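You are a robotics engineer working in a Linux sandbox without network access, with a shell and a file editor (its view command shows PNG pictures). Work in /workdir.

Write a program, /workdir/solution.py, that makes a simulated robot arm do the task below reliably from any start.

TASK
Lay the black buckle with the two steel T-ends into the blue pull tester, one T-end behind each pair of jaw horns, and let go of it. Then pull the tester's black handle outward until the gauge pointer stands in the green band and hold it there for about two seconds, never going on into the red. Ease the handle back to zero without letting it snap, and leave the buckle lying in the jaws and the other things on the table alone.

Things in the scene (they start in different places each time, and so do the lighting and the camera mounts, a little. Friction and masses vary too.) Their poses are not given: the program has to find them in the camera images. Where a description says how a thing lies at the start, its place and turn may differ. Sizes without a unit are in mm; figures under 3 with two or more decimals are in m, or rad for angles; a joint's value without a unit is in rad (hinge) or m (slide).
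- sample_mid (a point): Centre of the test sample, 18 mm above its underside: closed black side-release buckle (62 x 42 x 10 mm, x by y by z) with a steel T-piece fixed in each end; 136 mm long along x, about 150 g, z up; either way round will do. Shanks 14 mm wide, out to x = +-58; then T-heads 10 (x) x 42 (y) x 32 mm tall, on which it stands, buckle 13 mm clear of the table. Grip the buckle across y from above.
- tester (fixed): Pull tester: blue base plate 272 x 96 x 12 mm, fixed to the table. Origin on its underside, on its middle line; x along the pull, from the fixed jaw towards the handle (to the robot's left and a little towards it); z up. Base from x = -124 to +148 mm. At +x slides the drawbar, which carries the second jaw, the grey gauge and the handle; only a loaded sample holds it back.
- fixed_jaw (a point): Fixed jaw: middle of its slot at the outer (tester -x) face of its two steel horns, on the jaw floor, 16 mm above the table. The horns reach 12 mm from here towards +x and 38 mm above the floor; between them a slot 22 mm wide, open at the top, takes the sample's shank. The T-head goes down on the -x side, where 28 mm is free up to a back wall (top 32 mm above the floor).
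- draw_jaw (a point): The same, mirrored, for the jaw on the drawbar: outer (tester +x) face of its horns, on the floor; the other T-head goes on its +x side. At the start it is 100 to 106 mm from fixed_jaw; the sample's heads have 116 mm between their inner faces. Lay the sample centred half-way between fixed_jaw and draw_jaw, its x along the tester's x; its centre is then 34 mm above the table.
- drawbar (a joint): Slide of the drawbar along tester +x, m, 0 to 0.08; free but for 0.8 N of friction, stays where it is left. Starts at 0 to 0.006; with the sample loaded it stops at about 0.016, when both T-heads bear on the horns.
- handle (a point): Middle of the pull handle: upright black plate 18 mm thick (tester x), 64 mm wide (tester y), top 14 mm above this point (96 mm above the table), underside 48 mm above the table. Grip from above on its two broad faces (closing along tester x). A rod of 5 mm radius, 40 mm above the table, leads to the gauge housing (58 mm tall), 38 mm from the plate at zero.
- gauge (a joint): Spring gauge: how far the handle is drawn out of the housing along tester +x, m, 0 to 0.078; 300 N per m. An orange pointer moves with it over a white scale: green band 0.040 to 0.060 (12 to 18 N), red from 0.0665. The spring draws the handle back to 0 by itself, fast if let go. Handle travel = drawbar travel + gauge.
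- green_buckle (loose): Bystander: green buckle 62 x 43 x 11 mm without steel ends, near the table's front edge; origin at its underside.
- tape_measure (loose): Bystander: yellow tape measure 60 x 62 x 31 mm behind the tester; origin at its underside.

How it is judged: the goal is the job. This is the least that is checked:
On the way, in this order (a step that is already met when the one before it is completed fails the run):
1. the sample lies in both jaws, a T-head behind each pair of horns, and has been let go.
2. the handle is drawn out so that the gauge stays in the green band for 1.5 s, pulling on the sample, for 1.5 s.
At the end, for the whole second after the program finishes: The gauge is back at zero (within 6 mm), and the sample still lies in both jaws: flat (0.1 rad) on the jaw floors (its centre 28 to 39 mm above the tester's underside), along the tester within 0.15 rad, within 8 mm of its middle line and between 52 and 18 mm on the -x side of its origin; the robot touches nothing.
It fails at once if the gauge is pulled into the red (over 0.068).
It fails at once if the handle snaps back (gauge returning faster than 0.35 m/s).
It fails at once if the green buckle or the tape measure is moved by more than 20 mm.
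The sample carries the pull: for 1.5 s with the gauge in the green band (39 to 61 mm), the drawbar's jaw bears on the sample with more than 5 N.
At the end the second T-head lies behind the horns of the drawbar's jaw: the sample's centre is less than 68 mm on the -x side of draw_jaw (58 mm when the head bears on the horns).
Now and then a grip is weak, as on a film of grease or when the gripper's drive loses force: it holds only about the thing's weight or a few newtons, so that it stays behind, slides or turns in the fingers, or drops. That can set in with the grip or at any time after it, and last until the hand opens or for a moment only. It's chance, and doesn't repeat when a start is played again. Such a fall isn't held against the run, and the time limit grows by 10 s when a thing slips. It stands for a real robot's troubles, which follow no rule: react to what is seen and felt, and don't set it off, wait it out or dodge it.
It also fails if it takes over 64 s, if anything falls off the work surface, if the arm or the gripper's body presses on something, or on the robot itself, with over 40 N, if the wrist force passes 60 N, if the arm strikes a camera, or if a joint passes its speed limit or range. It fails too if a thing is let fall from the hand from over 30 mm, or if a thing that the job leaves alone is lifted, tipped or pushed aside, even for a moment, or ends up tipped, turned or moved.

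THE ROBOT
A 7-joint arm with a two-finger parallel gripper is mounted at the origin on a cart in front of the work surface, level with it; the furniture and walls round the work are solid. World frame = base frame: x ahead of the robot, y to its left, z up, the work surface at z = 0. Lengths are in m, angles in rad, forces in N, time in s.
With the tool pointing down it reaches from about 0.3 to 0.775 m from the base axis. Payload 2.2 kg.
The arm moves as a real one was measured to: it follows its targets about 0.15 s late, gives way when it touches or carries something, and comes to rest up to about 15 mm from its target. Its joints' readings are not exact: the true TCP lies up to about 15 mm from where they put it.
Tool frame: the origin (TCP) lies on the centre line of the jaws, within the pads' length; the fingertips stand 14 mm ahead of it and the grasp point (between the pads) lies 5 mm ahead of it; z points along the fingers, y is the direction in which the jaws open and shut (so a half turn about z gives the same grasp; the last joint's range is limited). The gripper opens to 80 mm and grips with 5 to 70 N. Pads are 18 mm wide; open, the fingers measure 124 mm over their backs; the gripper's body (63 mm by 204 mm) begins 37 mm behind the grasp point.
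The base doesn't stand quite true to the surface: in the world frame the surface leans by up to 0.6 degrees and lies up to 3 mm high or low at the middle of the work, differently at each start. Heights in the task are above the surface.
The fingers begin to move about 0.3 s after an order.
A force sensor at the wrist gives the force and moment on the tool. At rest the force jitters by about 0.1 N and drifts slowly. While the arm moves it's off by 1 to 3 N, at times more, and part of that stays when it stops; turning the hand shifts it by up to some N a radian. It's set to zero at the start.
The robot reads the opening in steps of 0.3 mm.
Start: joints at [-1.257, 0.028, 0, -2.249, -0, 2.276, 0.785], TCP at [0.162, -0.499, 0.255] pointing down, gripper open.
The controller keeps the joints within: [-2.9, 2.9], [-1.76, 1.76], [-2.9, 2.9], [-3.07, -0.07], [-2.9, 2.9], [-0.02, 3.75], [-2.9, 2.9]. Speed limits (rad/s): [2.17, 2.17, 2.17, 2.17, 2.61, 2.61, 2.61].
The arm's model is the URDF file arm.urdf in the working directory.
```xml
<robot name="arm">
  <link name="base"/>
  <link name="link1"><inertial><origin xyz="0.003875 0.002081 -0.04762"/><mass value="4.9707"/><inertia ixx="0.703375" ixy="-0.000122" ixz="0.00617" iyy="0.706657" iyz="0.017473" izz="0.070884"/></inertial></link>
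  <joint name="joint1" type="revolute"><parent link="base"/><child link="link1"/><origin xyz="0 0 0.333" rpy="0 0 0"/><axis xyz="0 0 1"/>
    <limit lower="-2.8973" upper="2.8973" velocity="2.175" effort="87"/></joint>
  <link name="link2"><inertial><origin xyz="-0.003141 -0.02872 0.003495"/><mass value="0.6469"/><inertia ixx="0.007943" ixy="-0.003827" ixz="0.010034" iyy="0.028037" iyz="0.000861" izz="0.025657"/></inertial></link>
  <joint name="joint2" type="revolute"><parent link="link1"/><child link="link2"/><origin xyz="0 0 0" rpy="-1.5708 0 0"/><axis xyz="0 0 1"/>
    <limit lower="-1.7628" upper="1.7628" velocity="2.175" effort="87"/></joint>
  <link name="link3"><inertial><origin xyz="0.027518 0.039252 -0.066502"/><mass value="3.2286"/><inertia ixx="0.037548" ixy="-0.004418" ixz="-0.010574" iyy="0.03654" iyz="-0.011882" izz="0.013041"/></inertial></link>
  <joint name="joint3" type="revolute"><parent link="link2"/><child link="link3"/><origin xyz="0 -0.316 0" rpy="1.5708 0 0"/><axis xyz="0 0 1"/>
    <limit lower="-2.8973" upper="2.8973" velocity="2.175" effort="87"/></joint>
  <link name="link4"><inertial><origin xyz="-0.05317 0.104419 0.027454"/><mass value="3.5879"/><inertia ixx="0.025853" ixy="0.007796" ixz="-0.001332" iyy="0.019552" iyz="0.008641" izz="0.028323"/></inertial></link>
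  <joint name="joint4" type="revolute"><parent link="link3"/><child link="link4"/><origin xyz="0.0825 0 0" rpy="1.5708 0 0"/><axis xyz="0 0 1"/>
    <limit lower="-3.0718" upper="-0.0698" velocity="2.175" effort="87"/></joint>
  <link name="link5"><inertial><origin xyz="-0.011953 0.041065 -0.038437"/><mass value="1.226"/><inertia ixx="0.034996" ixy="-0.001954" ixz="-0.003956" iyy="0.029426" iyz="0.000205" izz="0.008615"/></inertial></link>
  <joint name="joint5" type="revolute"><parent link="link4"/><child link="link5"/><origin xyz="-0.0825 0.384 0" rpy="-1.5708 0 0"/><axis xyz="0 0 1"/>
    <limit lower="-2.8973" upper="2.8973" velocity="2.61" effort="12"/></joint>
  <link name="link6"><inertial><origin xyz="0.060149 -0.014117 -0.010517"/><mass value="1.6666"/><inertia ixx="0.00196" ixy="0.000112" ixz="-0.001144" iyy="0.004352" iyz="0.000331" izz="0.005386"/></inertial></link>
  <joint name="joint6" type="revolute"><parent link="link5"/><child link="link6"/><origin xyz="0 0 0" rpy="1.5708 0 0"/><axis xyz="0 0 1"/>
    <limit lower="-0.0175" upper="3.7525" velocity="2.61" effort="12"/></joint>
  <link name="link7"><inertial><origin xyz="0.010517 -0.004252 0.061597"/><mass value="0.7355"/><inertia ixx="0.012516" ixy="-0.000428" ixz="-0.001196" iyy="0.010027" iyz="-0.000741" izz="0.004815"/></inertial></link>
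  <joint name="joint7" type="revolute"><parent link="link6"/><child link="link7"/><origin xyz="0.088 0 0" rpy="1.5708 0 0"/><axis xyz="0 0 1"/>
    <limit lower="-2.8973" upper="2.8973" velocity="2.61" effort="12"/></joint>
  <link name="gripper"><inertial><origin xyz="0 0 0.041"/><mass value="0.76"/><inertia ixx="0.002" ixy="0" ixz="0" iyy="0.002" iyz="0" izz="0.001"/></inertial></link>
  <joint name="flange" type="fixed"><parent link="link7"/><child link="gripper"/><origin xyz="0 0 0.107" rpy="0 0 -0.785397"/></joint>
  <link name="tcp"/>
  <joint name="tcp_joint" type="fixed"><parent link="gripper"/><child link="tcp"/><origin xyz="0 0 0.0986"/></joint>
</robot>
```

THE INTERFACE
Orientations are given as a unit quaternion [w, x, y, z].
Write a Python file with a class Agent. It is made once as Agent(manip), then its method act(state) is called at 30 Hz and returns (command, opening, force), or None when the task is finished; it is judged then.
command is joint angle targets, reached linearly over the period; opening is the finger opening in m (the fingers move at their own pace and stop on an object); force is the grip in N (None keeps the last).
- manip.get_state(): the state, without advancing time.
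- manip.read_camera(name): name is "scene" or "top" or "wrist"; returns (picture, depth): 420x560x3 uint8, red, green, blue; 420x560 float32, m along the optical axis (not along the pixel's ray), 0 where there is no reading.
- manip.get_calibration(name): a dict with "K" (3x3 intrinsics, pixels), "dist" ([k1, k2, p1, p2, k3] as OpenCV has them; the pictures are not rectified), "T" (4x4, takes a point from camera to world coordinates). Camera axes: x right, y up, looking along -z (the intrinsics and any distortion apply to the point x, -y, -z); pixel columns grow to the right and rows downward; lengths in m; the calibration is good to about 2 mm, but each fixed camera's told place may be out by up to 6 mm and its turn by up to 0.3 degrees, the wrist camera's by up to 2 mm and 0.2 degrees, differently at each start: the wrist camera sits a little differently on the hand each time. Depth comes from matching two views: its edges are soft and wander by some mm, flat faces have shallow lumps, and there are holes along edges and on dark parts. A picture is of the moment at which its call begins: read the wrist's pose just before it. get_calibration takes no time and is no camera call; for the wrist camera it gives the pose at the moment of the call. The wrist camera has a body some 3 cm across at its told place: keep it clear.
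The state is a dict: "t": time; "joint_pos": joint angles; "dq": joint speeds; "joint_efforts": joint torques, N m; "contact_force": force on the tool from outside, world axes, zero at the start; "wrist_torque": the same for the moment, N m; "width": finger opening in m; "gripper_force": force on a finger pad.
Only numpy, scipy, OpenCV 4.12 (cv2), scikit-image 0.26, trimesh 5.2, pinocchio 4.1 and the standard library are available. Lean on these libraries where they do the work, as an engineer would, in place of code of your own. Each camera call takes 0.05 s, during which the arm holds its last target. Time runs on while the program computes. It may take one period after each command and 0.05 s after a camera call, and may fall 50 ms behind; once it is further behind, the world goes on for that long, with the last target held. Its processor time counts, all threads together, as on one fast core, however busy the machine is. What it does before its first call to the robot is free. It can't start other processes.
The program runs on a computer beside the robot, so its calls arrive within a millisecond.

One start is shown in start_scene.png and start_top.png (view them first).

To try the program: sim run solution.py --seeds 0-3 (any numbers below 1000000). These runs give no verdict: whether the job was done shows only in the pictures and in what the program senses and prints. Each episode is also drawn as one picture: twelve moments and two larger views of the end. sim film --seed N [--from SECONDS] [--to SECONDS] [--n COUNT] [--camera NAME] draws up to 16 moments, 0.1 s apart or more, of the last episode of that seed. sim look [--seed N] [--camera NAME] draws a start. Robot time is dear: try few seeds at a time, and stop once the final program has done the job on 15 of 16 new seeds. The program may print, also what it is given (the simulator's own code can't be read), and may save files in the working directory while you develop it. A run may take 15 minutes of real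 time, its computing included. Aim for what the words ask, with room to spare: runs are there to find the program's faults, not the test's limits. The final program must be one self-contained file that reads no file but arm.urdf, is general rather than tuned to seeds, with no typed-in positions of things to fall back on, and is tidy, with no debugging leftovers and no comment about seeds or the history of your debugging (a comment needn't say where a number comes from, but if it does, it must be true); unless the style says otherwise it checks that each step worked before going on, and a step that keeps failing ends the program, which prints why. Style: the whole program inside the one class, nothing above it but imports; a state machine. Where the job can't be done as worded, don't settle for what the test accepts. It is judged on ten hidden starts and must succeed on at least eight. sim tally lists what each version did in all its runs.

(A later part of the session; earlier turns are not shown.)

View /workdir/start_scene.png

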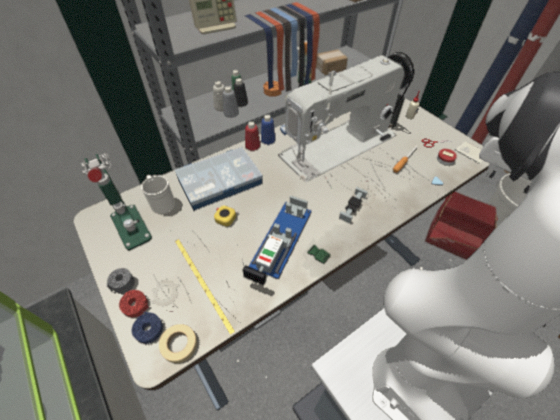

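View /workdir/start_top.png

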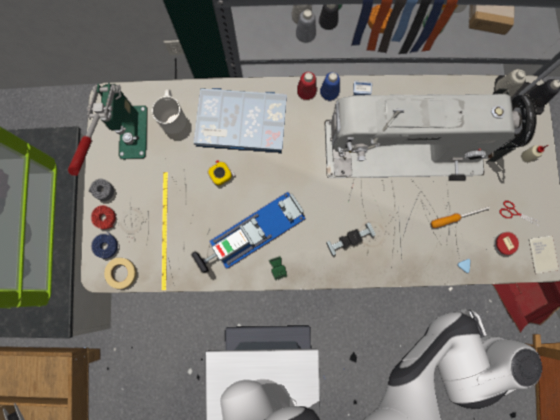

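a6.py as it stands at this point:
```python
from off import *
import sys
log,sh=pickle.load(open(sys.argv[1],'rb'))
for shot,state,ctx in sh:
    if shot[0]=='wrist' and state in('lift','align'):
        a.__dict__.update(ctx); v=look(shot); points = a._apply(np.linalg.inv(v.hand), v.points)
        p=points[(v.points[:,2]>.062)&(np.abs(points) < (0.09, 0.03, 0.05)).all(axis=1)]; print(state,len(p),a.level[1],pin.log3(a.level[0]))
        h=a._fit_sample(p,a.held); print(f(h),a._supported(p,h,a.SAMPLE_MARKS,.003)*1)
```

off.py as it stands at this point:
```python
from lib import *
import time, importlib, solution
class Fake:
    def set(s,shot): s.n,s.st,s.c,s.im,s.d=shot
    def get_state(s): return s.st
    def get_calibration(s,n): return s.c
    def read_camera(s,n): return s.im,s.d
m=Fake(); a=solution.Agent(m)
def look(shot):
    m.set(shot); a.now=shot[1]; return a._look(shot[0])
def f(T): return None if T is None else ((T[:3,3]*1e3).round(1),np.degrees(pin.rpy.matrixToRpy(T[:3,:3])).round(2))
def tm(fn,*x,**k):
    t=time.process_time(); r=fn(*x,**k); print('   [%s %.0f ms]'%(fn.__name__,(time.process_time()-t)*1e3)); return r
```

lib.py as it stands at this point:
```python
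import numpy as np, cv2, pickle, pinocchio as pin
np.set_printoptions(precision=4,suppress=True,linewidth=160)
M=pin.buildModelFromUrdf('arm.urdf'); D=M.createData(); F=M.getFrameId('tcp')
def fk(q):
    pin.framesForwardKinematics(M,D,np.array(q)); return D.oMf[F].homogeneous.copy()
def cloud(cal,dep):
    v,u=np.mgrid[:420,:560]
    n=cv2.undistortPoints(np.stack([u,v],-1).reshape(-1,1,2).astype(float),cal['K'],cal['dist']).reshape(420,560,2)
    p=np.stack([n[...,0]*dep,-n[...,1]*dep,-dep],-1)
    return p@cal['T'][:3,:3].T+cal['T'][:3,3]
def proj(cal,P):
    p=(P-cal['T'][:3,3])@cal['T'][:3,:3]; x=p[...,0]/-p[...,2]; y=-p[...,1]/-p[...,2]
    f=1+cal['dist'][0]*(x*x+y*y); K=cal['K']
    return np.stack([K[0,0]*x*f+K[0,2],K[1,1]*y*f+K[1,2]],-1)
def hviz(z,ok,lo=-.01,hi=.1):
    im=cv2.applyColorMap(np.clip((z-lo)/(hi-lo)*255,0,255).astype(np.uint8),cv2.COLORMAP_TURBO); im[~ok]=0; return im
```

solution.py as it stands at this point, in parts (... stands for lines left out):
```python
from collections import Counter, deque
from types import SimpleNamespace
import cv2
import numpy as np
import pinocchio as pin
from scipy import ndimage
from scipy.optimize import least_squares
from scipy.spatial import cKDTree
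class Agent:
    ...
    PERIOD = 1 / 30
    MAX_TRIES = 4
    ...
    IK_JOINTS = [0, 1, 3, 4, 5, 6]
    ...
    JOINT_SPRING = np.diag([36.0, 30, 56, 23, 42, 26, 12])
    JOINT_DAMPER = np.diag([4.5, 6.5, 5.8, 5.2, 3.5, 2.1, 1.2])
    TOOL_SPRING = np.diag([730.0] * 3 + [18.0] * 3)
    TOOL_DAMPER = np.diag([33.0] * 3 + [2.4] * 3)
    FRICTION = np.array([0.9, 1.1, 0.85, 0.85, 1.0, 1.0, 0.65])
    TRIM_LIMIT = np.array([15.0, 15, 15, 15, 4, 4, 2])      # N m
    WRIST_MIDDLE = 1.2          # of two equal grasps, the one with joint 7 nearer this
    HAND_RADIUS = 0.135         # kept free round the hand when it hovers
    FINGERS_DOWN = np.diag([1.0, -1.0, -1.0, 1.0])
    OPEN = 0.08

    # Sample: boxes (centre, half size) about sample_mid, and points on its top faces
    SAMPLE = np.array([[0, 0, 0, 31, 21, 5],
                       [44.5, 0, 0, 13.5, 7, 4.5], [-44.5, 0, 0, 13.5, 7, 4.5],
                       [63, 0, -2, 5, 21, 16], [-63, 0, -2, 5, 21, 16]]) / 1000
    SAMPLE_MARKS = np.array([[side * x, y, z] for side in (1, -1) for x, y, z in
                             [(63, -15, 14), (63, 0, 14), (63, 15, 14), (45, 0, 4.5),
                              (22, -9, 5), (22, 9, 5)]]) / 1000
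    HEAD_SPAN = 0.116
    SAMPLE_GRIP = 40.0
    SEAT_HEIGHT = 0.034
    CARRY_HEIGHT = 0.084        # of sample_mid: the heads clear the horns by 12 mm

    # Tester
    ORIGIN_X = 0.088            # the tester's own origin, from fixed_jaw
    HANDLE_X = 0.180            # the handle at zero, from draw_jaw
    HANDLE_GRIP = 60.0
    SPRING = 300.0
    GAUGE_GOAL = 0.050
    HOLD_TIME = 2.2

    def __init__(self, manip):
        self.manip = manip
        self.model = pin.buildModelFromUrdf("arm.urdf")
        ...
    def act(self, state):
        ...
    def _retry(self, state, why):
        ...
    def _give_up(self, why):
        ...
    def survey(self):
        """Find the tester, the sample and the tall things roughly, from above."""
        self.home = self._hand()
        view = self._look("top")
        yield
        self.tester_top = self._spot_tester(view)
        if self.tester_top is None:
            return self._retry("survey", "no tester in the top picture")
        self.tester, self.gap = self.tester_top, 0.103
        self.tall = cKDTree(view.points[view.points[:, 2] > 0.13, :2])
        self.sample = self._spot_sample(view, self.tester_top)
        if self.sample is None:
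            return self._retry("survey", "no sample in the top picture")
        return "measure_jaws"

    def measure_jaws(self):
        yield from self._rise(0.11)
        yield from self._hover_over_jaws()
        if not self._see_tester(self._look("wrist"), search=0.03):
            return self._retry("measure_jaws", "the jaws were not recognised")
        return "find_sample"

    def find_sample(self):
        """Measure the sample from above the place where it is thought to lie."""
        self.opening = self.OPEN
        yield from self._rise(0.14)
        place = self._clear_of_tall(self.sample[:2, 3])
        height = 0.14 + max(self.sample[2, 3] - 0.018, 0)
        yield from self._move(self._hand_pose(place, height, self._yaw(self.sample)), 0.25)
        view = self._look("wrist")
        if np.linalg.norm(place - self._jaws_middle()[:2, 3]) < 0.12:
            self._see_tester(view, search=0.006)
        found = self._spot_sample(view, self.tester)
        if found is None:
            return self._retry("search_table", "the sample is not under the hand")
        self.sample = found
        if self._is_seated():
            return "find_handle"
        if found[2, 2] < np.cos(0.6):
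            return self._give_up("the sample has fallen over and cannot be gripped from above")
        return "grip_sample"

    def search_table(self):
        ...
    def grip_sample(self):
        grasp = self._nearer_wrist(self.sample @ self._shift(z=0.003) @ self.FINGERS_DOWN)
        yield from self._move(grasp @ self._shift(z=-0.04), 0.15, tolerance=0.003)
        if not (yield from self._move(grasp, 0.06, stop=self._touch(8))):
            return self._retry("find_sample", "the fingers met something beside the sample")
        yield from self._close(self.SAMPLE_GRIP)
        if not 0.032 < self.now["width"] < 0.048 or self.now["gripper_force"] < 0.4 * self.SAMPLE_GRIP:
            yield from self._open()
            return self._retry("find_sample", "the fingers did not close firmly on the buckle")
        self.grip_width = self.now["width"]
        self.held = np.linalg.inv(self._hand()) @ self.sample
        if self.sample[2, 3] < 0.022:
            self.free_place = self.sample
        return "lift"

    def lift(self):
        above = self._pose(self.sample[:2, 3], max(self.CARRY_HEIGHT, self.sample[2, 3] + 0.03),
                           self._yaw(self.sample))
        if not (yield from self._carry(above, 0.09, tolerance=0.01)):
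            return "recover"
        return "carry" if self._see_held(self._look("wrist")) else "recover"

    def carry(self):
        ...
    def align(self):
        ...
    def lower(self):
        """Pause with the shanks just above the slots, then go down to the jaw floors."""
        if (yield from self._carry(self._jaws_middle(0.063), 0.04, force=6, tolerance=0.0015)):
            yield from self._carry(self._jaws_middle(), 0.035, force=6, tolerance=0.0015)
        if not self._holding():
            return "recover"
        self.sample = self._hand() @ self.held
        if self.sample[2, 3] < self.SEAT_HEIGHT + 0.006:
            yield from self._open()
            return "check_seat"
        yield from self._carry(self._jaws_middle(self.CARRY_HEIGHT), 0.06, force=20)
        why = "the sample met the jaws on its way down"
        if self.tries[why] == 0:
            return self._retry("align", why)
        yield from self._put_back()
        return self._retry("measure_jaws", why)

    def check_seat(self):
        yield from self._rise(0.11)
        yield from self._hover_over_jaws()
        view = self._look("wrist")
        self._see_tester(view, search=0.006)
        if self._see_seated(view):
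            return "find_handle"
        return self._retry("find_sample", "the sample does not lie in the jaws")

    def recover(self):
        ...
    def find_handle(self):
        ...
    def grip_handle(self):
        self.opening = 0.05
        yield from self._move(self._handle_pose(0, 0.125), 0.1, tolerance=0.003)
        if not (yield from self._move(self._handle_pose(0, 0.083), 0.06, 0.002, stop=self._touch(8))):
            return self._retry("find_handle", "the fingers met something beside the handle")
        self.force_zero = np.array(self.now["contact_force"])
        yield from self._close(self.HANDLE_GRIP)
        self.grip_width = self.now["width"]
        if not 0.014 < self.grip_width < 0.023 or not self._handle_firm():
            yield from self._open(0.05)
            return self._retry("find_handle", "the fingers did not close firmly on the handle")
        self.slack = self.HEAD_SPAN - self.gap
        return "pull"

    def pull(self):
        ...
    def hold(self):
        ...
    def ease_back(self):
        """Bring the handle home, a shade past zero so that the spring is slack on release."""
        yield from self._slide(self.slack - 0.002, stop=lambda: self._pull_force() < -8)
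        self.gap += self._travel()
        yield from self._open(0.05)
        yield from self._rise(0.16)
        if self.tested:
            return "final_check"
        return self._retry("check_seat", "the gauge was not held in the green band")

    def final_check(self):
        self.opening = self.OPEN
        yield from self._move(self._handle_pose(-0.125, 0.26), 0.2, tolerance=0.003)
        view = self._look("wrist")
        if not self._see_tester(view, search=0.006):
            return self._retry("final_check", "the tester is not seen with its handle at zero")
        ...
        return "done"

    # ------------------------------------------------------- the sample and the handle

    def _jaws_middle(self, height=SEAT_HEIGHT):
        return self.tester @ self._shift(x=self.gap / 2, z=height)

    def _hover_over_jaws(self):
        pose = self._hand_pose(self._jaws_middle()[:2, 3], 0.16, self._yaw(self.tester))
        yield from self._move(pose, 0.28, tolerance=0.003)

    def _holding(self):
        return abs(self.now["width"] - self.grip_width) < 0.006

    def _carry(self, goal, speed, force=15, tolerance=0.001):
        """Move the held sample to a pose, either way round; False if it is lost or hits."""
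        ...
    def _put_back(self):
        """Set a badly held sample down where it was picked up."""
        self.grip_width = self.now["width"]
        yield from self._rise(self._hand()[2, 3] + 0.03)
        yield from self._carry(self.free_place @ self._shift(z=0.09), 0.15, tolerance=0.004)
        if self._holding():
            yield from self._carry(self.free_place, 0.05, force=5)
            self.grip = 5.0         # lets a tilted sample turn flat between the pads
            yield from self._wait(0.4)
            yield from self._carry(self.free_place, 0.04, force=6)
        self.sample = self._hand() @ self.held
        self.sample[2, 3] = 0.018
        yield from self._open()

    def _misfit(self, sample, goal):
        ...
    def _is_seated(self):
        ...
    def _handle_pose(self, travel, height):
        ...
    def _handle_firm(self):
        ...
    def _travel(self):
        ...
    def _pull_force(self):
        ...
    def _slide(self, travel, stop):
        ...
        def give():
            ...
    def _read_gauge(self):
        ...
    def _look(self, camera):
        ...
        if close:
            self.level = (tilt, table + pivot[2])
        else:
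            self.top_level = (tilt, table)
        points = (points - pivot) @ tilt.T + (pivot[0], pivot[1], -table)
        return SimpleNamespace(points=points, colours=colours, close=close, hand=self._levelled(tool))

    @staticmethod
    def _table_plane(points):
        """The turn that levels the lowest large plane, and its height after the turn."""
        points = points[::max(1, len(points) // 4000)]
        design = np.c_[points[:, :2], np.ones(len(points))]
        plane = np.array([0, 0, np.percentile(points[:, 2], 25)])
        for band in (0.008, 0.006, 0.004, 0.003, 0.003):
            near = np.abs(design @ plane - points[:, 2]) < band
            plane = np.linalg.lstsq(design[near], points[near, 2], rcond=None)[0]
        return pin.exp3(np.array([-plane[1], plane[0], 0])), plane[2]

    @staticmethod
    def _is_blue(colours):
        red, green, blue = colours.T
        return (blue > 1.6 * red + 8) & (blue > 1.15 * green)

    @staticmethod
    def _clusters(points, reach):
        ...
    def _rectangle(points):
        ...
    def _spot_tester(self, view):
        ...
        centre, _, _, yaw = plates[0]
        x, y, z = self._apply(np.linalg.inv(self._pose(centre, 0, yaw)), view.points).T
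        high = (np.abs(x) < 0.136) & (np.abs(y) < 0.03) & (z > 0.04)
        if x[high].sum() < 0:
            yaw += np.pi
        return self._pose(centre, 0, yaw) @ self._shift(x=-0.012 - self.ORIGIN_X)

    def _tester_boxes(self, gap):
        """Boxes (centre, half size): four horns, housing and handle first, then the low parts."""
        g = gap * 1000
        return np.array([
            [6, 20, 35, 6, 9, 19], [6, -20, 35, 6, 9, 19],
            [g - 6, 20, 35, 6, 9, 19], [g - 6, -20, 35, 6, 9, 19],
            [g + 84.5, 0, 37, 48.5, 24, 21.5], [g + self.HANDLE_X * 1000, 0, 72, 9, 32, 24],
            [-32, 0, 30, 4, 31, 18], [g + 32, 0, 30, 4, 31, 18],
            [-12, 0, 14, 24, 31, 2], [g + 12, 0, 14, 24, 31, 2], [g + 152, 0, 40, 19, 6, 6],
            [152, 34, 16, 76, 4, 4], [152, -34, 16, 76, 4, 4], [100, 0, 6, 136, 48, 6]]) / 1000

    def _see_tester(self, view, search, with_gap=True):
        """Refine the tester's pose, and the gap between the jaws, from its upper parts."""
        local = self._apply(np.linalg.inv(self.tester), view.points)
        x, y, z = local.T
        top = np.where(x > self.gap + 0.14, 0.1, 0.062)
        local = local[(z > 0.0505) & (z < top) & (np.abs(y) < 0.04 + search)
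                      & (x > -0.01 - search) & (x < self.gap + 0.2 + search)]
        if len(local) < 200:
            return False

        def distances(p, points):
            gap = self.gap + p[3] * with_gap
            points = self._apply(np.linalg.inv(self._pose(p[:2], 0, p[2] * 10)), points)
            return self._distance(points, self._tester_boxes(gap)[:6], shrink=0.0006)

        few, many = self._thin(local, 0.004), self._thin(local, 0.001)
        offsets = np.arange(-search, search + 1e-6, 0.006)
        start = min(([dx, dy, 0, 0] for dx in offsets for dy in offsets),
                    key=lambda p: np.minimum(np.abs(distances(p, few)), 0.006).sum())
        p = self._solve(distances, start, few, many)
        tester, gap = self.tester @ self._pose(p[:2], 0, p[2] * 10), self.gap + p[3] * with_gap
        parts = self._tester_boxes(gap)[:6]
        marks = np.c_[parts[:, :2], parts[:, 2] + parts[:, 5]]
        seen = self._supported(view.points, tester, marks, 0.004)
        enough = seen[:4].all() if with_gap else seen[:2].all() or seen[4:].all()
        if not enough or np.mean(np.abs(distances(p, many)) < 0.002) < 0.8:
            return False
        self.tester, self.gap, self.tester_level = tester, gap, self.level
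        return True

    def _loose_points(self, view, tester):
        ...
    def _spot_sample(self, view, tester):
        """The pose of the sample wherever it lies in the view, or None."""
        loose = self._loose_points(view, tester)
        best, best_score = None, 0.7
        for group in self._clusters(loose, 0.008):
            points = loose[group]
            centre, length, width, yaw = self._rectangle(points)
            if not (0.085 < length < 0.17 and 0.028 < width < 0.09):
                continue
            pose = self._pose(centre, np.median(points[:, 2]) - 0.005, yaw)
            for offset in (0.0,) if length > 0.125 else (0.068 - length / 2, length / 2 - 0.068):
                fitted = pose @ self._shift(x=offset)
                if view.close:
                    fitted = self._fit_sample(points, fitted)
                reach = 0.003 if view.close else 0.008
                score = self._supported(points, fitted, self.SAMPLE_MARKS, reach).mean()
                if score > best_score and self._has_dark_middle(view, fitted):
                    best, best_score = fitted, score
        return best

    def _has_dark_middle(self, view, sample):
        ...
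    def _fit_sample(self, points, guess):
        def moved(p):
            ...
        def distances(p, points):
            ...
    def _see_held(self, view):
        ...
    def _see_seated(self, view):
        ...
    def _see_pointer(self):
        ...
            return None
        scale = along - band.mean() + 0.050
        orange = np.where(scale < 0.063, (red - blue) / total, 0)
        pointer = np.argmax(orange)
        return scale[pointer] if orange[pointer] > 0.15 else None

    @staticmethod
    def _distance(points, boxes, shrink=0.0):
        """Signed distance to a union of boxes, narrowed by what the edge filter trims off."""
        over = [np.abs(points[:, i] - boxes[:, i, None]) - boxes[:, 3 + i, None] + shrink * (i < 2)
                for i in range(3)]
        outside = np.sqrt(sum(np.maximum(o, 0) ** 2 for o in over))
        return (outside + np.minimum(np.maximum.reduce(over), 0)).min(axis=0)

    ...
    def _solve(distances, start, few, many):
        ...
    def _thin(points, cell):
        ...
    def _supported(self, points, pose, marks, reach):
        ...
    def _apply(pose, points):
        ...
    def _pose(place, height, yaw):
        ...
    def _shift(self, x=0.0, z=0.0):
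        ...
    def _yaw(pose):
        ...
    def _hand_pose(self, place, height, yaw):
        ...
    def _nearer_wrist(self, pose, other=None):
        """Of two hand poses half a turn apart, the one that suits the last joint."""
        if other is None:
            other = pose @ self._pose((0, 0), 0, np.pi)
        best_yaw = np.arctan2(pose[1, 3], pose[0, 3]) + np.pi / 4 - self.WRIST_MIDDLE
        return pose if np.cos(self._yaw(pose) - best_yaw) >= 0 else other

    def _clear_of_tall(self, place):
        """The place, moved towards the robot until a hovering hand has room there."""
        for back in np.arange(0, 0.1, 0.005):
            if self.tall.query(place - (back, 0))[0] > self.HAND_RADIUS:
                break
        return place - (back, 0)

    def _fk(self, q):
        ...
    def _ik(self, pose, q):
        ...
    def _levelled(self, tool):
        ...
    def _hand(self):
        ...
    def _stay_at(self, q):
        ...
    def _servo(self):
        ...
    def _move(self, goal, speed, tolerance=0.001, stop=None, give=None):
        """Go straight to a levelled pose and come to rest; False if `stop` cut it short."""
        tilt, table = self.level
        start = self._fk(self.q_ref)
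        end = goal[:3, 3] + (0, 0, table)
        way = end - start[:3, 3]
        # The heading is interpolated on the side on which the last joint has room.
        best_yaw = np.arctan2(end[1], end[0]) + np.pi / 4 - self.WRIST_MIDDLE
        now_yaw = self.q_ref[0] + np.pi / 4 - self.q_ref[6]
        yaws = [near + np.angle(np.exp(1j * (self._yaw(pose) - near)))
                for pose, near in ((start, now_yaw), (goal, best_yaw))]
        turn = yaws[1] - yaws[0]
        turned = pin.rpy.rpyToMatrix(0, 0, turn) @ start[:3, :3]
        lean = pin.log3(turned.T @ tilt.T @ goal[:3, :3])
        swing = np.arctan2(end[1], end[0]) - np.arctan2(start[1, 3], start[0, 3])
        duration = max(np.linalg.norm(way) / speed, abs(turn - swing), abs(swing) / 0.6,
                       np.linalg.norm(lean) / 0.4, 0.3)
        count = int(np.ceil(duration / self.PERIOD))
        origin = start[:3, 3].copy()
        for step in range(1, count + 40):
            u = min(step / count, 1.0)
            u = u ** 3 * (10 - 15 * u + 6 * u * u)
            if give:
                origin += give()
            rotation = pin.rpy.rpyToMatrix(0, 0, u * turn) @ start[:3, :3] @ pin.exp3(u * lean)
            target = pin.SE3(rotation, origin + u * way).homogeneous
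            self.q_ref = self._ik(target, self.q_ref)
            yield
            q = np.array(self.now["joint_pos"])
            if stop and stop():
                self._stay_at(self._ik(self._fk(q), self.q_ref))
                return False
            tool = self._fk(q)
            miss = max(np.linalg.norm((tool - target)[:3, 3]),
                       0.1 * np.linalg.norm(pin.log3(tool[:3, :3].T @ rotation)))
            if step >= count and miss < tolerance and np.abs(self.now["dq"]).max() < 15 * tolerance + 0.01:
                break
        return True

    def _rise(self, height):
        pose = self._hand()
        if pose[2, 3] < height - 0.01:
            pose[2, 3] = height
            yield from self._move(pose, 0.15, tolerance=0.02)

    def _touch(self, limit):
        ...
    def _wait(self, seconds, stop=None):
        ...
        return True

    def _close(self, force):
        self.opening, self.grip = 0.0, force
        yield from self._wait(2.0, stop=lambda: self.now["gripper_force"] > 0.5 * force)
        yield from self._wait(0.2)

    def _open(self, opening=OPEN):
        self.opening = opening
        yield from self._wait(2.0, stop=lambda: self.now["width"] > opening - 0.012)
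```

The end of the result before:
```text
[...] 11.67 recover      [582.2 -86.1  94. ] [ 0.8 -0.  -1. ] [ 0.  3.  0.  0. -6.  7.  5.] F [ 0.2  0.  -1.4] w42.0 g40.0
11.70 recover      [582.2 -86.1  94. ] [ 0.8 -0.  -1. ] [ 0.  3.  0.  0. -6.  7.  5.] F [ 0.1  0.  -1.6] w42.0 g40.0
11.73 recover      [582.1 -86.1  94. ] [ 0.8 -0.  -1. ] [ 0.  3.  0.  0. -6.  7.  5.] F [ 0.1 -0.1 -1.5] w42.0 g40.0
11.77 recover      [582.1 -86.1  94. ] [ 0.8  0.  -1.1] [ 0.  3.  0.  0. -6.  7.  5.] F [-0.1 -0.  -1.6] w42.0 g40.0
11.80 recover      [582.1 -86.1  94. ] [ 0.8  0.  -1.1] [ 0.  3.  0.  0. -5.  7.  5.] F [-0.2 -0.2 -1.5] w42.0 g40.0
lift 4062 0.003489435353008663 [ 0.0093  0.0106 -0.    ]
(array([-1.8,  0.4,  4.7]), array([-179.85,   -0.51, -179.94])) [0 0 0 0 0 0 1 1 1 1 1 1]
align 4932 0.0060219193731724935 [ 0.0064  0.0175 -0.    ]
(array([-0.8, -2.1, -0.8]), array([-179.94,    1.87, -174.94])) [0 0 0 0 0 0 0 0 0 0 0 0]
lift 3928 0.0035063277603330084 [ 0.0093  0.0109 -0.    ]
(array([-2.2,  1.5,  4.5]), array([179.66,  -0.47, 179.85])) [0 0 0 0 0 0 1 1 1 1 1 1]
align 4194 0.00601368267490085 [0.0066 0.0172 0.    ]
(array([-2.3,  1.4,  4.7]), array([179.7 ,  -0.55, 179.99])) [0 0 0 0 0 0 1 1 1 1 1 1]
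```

```bash
cd /workdir; python3 - <<'E'
s=open('solution.py').read()
def rep(a,b):
    global s
    assert s.count(a)==1,a
    s=s.replace(a,b)
def between(a,b,new):
    global s
    i=s.index(a); j=s.index(b,i); s=s[:i]+new+s[j:]
between("    # Sample: boxes","    SAMPLE_MARKS",'''    # Things are modelled as seen from above, as blocks: x, y, half length, half width, top.
    # The sample's blocks about sample_mid, and marks on its top faces.
    SAMPLE = np.array([[0, 0, 31, 21, 5], [44.5, 0, 13.5, 7, 4.5], [-44.5, 0, 13.5, 7, 4.5],
                       [63, 0, 5, 21, 14], [-63, 0, 5, 21, 14]]) / 1000
''')
rep("CARRY_HEIGHT = 0.084        # of sample_mid: the heads clear the horns by 12 mm","CARRY_HEIGHT = 0.088        # of sample_mid: the heads clear the horns by 16 mm")
rep("    SAMPLE_GRIP = 40.0\n","    SAMPLE_OPENING, SAMPLE_GRIP = 0.064, 40.0\n")
rep("    HANDLE_GRIP = 60.0\n","    HANDLE_OPENING, HANDLE_GRIP = 0.05, 60.0\n")
s=s.replace("self._open(0.05)","self._open(self.HANDLE_OPENING)").replace("self.opening = 0.05","self.opening = self.HANDLE_OPENING").replace("self._open()","self._open(self.SAMPLE_OPENING)")
rep("def _open(self, opening=OPEN):","def _open(self, opening):")
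rep('> opening - 0.012)','> opening - 0.008)')
between("    def _tester_boxes","    def _see_tester",'''    def _tester_blocks(self, gap):
        """Four horns, housing and handle first; then walls, floors, rod, rails and plate."""
        g = gap * 1000
        return np.array([
            [6, 20, 6, 9, 54], [6, -20, 6, 9, 54], [g - 6, 20, 6, 9, 54], [g - 6, -20, 6, 9, 54],
            [g + 84.5, 0, 48.5, 24, 58.5], [g + self.HANDLE_X * 1000, 0, 9, 32, 96],
            [-32, 0, 4, 31, 48], [g + 32, 0, 4, 31, 48], [-12, 0, 24, 31, 16], [g + 12, 0, 24, 31, 16],
            [g + 152, 0, 19, 6, 46], [152, 34, 76, 4, 20], [152, -34, 76, 4, 20],
            [100, 0, 136, 48, 12]]) / 1000

''')
s=s.replace("_tester_boxes","_tester_blocks")
rep('''        parts = self._tester_blocks(gap)[:6]
        marks = np.c_[parts[:, :2], parts[:, 2] + parts[:, 5]]
        seen = self._supported(view.points, tester, marks, 0.004)
        enough = seen[:4].all() if with_gap else seen[:2].all() or seen[4:].all()
''','''        seen = self._supported(view.points, tester, self._tester_blocks(gap)[:6, [0, 1, 4]], 0.004)
        enough = seen[:4].all() if with_gap else seen[4:].all()
''')
between("    def _distance","    @staticmethod",'''    def _distance(points, blocks, shrink=0.0):
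        """Signed distance to a union of blocks, narrowed by what the edge filter trims off."""
        over = [np.abs(points[:, i] - blocks[:, i, None]) - blocks[:, 2 + i, None] + shrink for i in (0, 1)]
        over.append(points[:, 2] - blocks[:, 4, None])
        outside = np.sqrt(sum(np.maximum(o, 0) ** 2 for o in over))
        return (outside + np.minimum(np.maximum.reduce(over), 0)).min(axis=0)

''')
rep('''        self.tall = cKDTree(view.points[view.points[:, 2] > 0.13, :2])
''','''        self.tall = cKDTree(view.points[(view.points[:, 2] > 0.13) & (view.points[:, 0] > 0.45), :2])
''')
rep('''        yield from self._rise(0.14)
        place = self._clear_of_tall(self.sample[:2, 3])
        height = 0.14 + max(self.sample[2, 3] - 0.018, 0)
        yield from self._move(self._hand_pose(place, height, self._yaw(self.sample)), 0.25)
''','''        yield from self._rise(0.13)
        place = self._clear_of_tall(self.sample[:2, 3])
        yield from self._move(self._hand_pose(place, 0.17, self._yaw(self.sample)), 0.22, tolerance=0.004)
''')
rep('''        yield from self._move(grasp @ self._shift(z=-0.04), 0.15, tolerance=0.003)
        if not (yield from self._move(grasp, 0.06, stop=self._touch(8))):
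''','''        above = grasp @ self._shift(z=-0.04)
        self.opening = self.SAMPLE_OPENING
        if self._setback(above[:2, 3]) > 0:         # come down first, then in under the overhang
            aside = above.copy()
            aside[:2, 3] = self._clear_of_tall(above[:2, 3])
            yield from self._move(aside, 0.12, tolerance=0.008)
        yield from self._move(above, 0.11, tolerance=0.005)
        if not (yield from self._move(grasp, 0.05, tolerance=0.002, stop=self._touch(8))):
''')
rep('''        above = self._pose(self.sample[:2, 3], max(self.CARRY_HEIGHT, self.sample[2, 3] + 0.03),
                           self._yaw(self.sample))
''','''        above = self._pose(self._clear_of_tall(self.sample[:2, 3]),
                           max(self.CARRY_HEIGHT, self.sample[2, 3] + 0.03), self._yaw(self.sample))
''')
rep('''        yield from self._carry(self.free_place @ self._shift(z=0.09), 0.15, tolerance=0.004)
''','''        above = self._pose(self._clear_of_tall(self.free_place[:2, 3]), 0.1, self._yaw(self.free_place))
        yield from self._carry(above, 0.15, tolerance=0.005)
''')
rep("self.free_place, 0.05, force=5)","self.free_place, 0.06, force=6, tolerance=0.003)")
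rep("self.free_place, 0.04, force=6)","self.free_place, 0.04, force=6, tolerance=0.003)")
between("    def _clear_of_tall","    def _fk",'''    def _setback(self, place):
        """How far towards the robot a hovering hand must keep from a place to have room."""
        backs = np.arange(0, 0.1, 0.004)
        free = self.tall.query(place - np.outer(backs, (1, 0)))[0] > self.HAND_RADIUS
        return backs[np.argmax(free) if free.any() else -1]

    def _clear_of_tall(self, place):
        return place - (self._setback(place), 0)

''')
rep('''        origin = start[:3, 3].copy()
''','''        origin = start[:3, 3].copy()
        bow = np.zeros(3)
        if np.linalg.norm(way[:2]) > 0.12:      # long moves curve round tall things
            bow[0] = -max(self._setback((origin + u * way)[:2]) / (u * (1 - u)) for u in np.arange(0.2, 0.9, 0.1))
''')
rep("origin + u * way).homogeneous","origin + u * way + u * (1 - u) * bow).homogeneous")
rep('"""Go straight to a levelled','"""Go to a levelled')
rep('''            yield from self._move(pose, 0.15, tolerance=0.02)''','''            pose[:2, 3] = self._clear_of_tall(pose[:2, 3])
            yield from self._move(pose, 0.13, tolerance=0.02)''')
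rep('''        yield from self._rise(0.11)
        yield from self._hover_over_jaws()
        view''','''        yield from self._hover_over_jaws()
        view''')
rep('''        yield from self._rise(0.11)
        yield from self._hover_over_jaws()
''','''        yield from self._hover_over_jaws()
''')
rep('''    def _hover_over_jaws(self):
''','''    def _hover_over_jaws(self):
        yield from self._rise(0.11)
        self.opening = self.OPEN
''')
open('solution.py','w').write(s)
E
python3 a6.py logs/1799217764_1471.pkl; OMP_NUM_THREADS=1 python3 - <<'E'
from off import *
import glob
for fn in sorted(glob.glob('logs/*'))[1:]:
  log,sh=pickle.load(open(fn,'rb')); print(fn)
  for shot,state,ctx in sh:
    a.__dict__.update({k:v for k,v in ctx.items() if v is not None})
    if state=='survey':
        v=look(shot); T=a._spot_tester(v); a.gap=.103; S=a._spot_sample(v,T); P=v.points; tall=P[(P[:,2]>.13)&(P[:,0]>.45)]
        q=np.array([fk(l[0]['joint_pos'])[:3,3] for l in log]); from scipy.spatial import cKDTree; a.tall=cKDTree(tall[:,:2])
        print('  S',f(S),'J',f(T@a._shift(x=.05)),'min tall dist',a.tall.query(q[:,:2])[0].min().round(3),a._setback(S[:2,3]),a._setback((T@a._shift(x=.05))[:2,3]))
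    elif shot[0]=='wrist':
        v=look(shot)
        r={'measure_jaws':lambda:(a._see_tester(v,.03),f(a.tester),round(a.gap,4)),'find_sample':lambda:f(a._spot_sample(v,a.tester)),'lift':lambda:a._see_held(v),'align':lambda:a._see_held(v),'check_seat':lambda:(a._see_tester(v,.006),a._see_seated(v),f(a.tester),round(a.gap,4)),'find_handle':lambda:(a._see_tester(v,.012,False),f(a.tester)),'final_check':lambda:(a._see_tester(v,.006),a._see_seated(v))}[state]()
        print('    ',state,str(r).replace('array','').replace('np.',''))
E
```

```text
lift 4062 0.003489435353008663 [ 0.0093  0.0106 -0.    ]
(array([-1.8,  0.3,  4.7]), array([-179.86,   -0.51, -179.78])) [0 0 0 0 0 0 1 1 1 1 1 1]
align 4932 0.0060219193731724935 [ 0.0064  0.0175 -0.    ]
(array([-1.9,  0.5,  9.5]), array([ 179.71,   -0.02, -179.59])) [0 0 0 0 0 0 1 1 1 1 1 1]
lift 3928 0.0035063277603330084 [ 0.0093  0.0109 -0.    ]
(array([-2.2,  1.4,  4.5]), array([179.64,  -0.48, 179.89])) [0 0 0 0 0 0 1 1 1 1 1 1]
align 4194 0.00601368267490085 [0.0066 0.0172 0.    ]
(array([-2.3,  1.3,  4.7]), array([ 179.69,   -0.56, -180.  ])) [0 0 0 0 0 0 1 1 1 1 1 1]
logs/1799217600_1379.pkl
  S (array([ 415.3, -320.2,   16.4]), array([ 0.  , -0.  , 74.14])) J (array([523.6, -61.4,   0. ]), array([  0.  ,  -0.  , 122.04])) min tall dist 0.175 0.0 0.0
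     measure_jaws (True, (([ 562.5, -114.4,    0. ]), ([  0.  ,  -0.  , 121.62])), float64(0.1001))
     find_sample (([ 424.9, -332.1,   17.8]), ([ 0.05, -0.27, 70.54]))
     lift True
     align True
     check_seat (True, True_, (([ 562.7, -114.7,    0. ]), ([  0.  ,  -0.  , 121.66])), float64(0.1005))
     find_handle (True, (([ 560.7, -113.4,    0. ]), ([  0. ,  -0. , 122.2])))
     final_check (True, True_)
logs/1799217764_1468.pkl
  S (array([ 563.7, -374. ,   16.3]), array([  0. ,  -0. , 170.3])) J (array([612.2,  24.4,   0. ]), array([  0.  ,  -0.  , 113.99])) min tall dist 0.069 0.024 0.0
     measure_jaws (True, (([638.1, -21.9,   0. ]), ([  0.  ,  -0.  , 113.37])), float64(0.1008))
     find_sample (([ 564.2, -377.5,   17.8]), ([ -0.11,  -0.2 , 170.67]))
     lift True
     align True
     align True
     check_seat (True, True_, (([637.6, -21.8,   0. ]), ([  0. ,  -0. , 113.2])), float64(0.1007))
     find_handle (True, (([636.4, -20. ,   0. ]), ([  0.  ,  -0.  , 113.52])))
     final_check (True, True_)
logs/1799217764_1469.pkl
  S (array([ 508.1, -196.4,   15.6]), array([  0.  ,  -0.  , 153.35])) J (array([514.7,  46.1,   0. ]), array([  0.  ,  -0.  , 102.38])) min tall dist 0.137 0.0 0.0
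     measure_jaws (True, (([527.5,  -8. ,   0. ]), ([  0.  ,  -0.  , 101.89])), float64(0.105))
     find_sample (([ 504.7, -203. ,   17.8]), ([ -0.39,   0.34, 152.24]))
     lift True
     align True
     check_seat (True, True_, (([527.4,  -7.9,   0. ]), ([  0.  ,  -0.  , 102.05])), float64(0.1049))
     find_handle (True, (([523.7,  -8.2,   0. ]), ([  0. ,  -0. , 102.1])))
     final_check (True, True_)
logs/1799217764_1470.pkl
  S (array([ 496.3, -330.3,   16.2]), array([ 0.  , -0.  , 58.27])) J (array([594.4,  -1.3,   0. ]), array([  0.  ,  -0.  , 102.05])) min tall dist 0.093 0.0 0.0
     measure_jaws (True, (([617.9, -56.1,   0. ]), ([  0.  ,  -0.  , 101.95])), float64(0.1051))
     find_sample (([ 502.9, -335.4,   17.8]), ([-0.46,  0.27, 56.82]))
     lift True
     align True
     check_seat (True, True_, (([617.9, -56.3,   0. ]), ([  0.  ,  -0.  , 101.88])), float64(0.1051))
     find_handle (True, (([617.8, -54.2,   0. ]), ([  0.  ,  -0.  , 102.32])))
     final_check (True, True_)
logs/1799217764_1471.pkl
  S (array([ 389.6, -239.2,   16.8]), array([ 0. , -0. , 71.7])) J (array([574.2, -76.7,   0. ]), array([  0.  ,  -0.  , 106.65])) min tall dist 0.154 0.0 0.0
     measure_jaws (True, (([ 594.7, -132.9,    0. ]), ([  0.  ,  -0.  , 106.43])), float64(0.1011))
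     find_sample (([ 394.5, -244.3,   17.6]), ([-0.16, -0.32, 71.88]))
     lift True
     align True
     find_sample (([ 394.3, -246.2,   17.6]), ([ 0.03, -0.31, 71.64]))
     lift True
     align True
     check_seat (True, True_, (([ 594.6, -133.4,    0. ]), ([  0.  ,  -0.  , 106.28])), float64(0.1014))
     find_handle (True, (([ 594.9, -129.9,    0. ]), ([  0.  ,  -0.  , 106.75])))
     final_check (True, True_)
logs/1799217808_1503.pkl
  S (array([ 449.3, -384.4,   16.3]), array([ 0.  , -0.  , 62.29])) J (array([596.3, -96.5,   0. ]), array([  0.  ,  -0.  , 108.94])) min tall dist 0.122 0.0 0.0
     measure_jaws (True, (([ 618.5, -148.9,    0. ]), ([  0.  ,  -0.  , 108.64])), float64(0.0997))
     find_sample (([ 451.3, -382.3,   17.8]), ([ 0.06,  0.31, 61.57]))
     lift True
     align True
     check_seat (True, True_, (([ 618.4, -149.1,    0. ]), ([  0.  ,  -0.  , 108.53])), float64(0.0997))
     find_handle (True, (([ 618.6, -147.6,    0. ]), ([  0.  ,  -0.  , 108.92])))
     final_check (True, True_)
logs/1799217809_1506.pkl
  S (array([ 575.4, -244.5,   15.5]), array([  0.  ,  -0.  , 135.49])) J (array([638.1, -93.9,   0. ]), array([  0.  ,  -0.  , 105.52])) min tall dist 0.076 0.056 0.024
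     measure_jaws (True, (([ 655.2, -150.8,    0. ]), ([  0.  ,  -0.  , 105.28])), float64(0.1057))
     find_sample (([ 574. , -248.5,   17.9]), ([ -0.1 ,   0.51, 136.21]))
     lift True
     align True
     check_seat (True, True_, (([ 654.4, -150.7,    0. ]), ([  0.  ,  -0.  , 105.22])), float64(0.1053))
     find_handle (True, (([ 653.7, -148.9,    0. ]), ([  0.  ,  -0.  , 105.53])))
     final_check (True, True_)
```

```bash
cd /workdir; cat > clr.py <<'E'
from lib import *
import glob,sys
d0=pickle.load(open('p0.pkl','rb')); import cv2
def pts(c,d):
    st=cv2.dilate(d,np.ones((3,3)))-cv2.erode(d,np.ones((3,3))); P=cloud(c,d)[(d>0)&(st<.03)]
    return P[(P[:,2]>.03)&(P[:,2]<.45)&(P[:,0]>.6)&(P[:,0]<.85)&(P[:,1]<-.17)&(P[:,1]>-.62)]
MP=np.vstack([pts(d0['top'][0],d0['top'][2]),pts(d0['scene'][0],d0['scene'][2])-[.005,0,0]])
def clearance(q):
    T=fk(q); p=(MP-T[:3,3])@T[:3,:3]
    body=np.linalg.norm(np.maximum(abs(p-[0,0,-.066])-[.0315,.102,.034],0),axis=1).min()
    cam=np.linalg.norm(p-[.077,.015,-.08],axis=1).min()-.022
    wr=np.hypot(np.maximum(np.hypot(p[:,0],p[:,1])-.055,0),np.maximum(abs(p[:,2]+.2)-.1,0)).min()
    return body,cam,wr
if __name__=='__main__':
  for fn in sorted(glob.glob('logs/*'))[-int(sys.argv[1]):]:
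    log,sh=pickle.load(open(fn,'rb')); log=log[::2]; C=np.array([clearance(l[0]['joint_pos']) for l in log]); i=C.argmin(0)
    Fm=max((np.linalg.norm(l[0]['contact_force']),l[1]) for l in log if l[1] not in('pull','hold','ease_back'))
    print(fn,[(n,int(C[k,j]*1e3),log[k][1]) for j,(n,k) in enumerate(zip(('body','cam','wrist'),i))],'F %.1f %s'%Fm)
  im=np.full((900,1500,3),255,np.uint8)
  for p in MP:
    col=cv2.applyColorMap(np.uint8([[np.clip((p[0]-.63)/.13*255,0,255)]]),cv2.COLORMAP_TURBO)[0,0].tolist()
    if p[0]<.76: cv2.circle(im,(int((-p[1]-.15)*2000),int(880-p[2]*2000)),2,col,-1); cv2.circle(im,(int((p[0]-.6)*2000+1050),int(880-p[2]*2000)),1,col,-1)
  for z in range(0,45,5): cv2.line(im,(0,880-z*20),(1500,880-z*20),(200,200,200)); cv2.putText(im,str(z),(0,878-z*20),0,.5,0)
  for x in range(60,80,5): cv2.line(im,((x-60)*20+1050,0),((x-60)*20+1050,900),(200,200,200)); cv2.putText(im,str(x),((x-60)*20+1050,20),0,.5,0)
  for x in range(20,60,5): cv2.putText(im,str(-x),((x-15)*20,20),0,.5,0)
  cv2.imwrite('m.png',im)
E
python3 clr.py 7
```

View /workdir/m.png

```text
logs/1799217600_1379.pkl [('body', 73, 'carry'), ('cam', 104, 'check_seat'), ('wrist', 123, 'carry')] F 4.9 grip_sample
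logs/1799217764_1468.pkl [('body', 25, 'carry'), ('cam', -5, 'carry'), ('wrist', 14, 'carry')] F 4.1 check_seat
logs/1799217764_1469.pkl [('body', 119, 'find_sample'), ('cam', 60, 'lift'), ('wrist', 97, 'lift')] F 4.0 carry
logs/1799217764_1470.pkl [('body', 13, 'carry'), ('cam', 99, 'carry'), ('wrist', 62, 'carry')] F 4.8 find_sample
logs/1799217764_1471.pkl [('body', 73, 'carry'), ('cam', 71, 'check_seat'), ('wrist', 97, 'check_seat')] F 4.7 carry
logs/1799217808_1503.pkl [('body', 12, 'carry'), ('cam', 43, 'check_seat'), ('wrist', 59, 'carry')] F 8.5 grip_handle
logs/1799217809_1506.pkl [('body', 13, 'lift'), ('cam', 1, 'carry'), ('wrist', 16, 'lift')] F 4.3 check_seat
```

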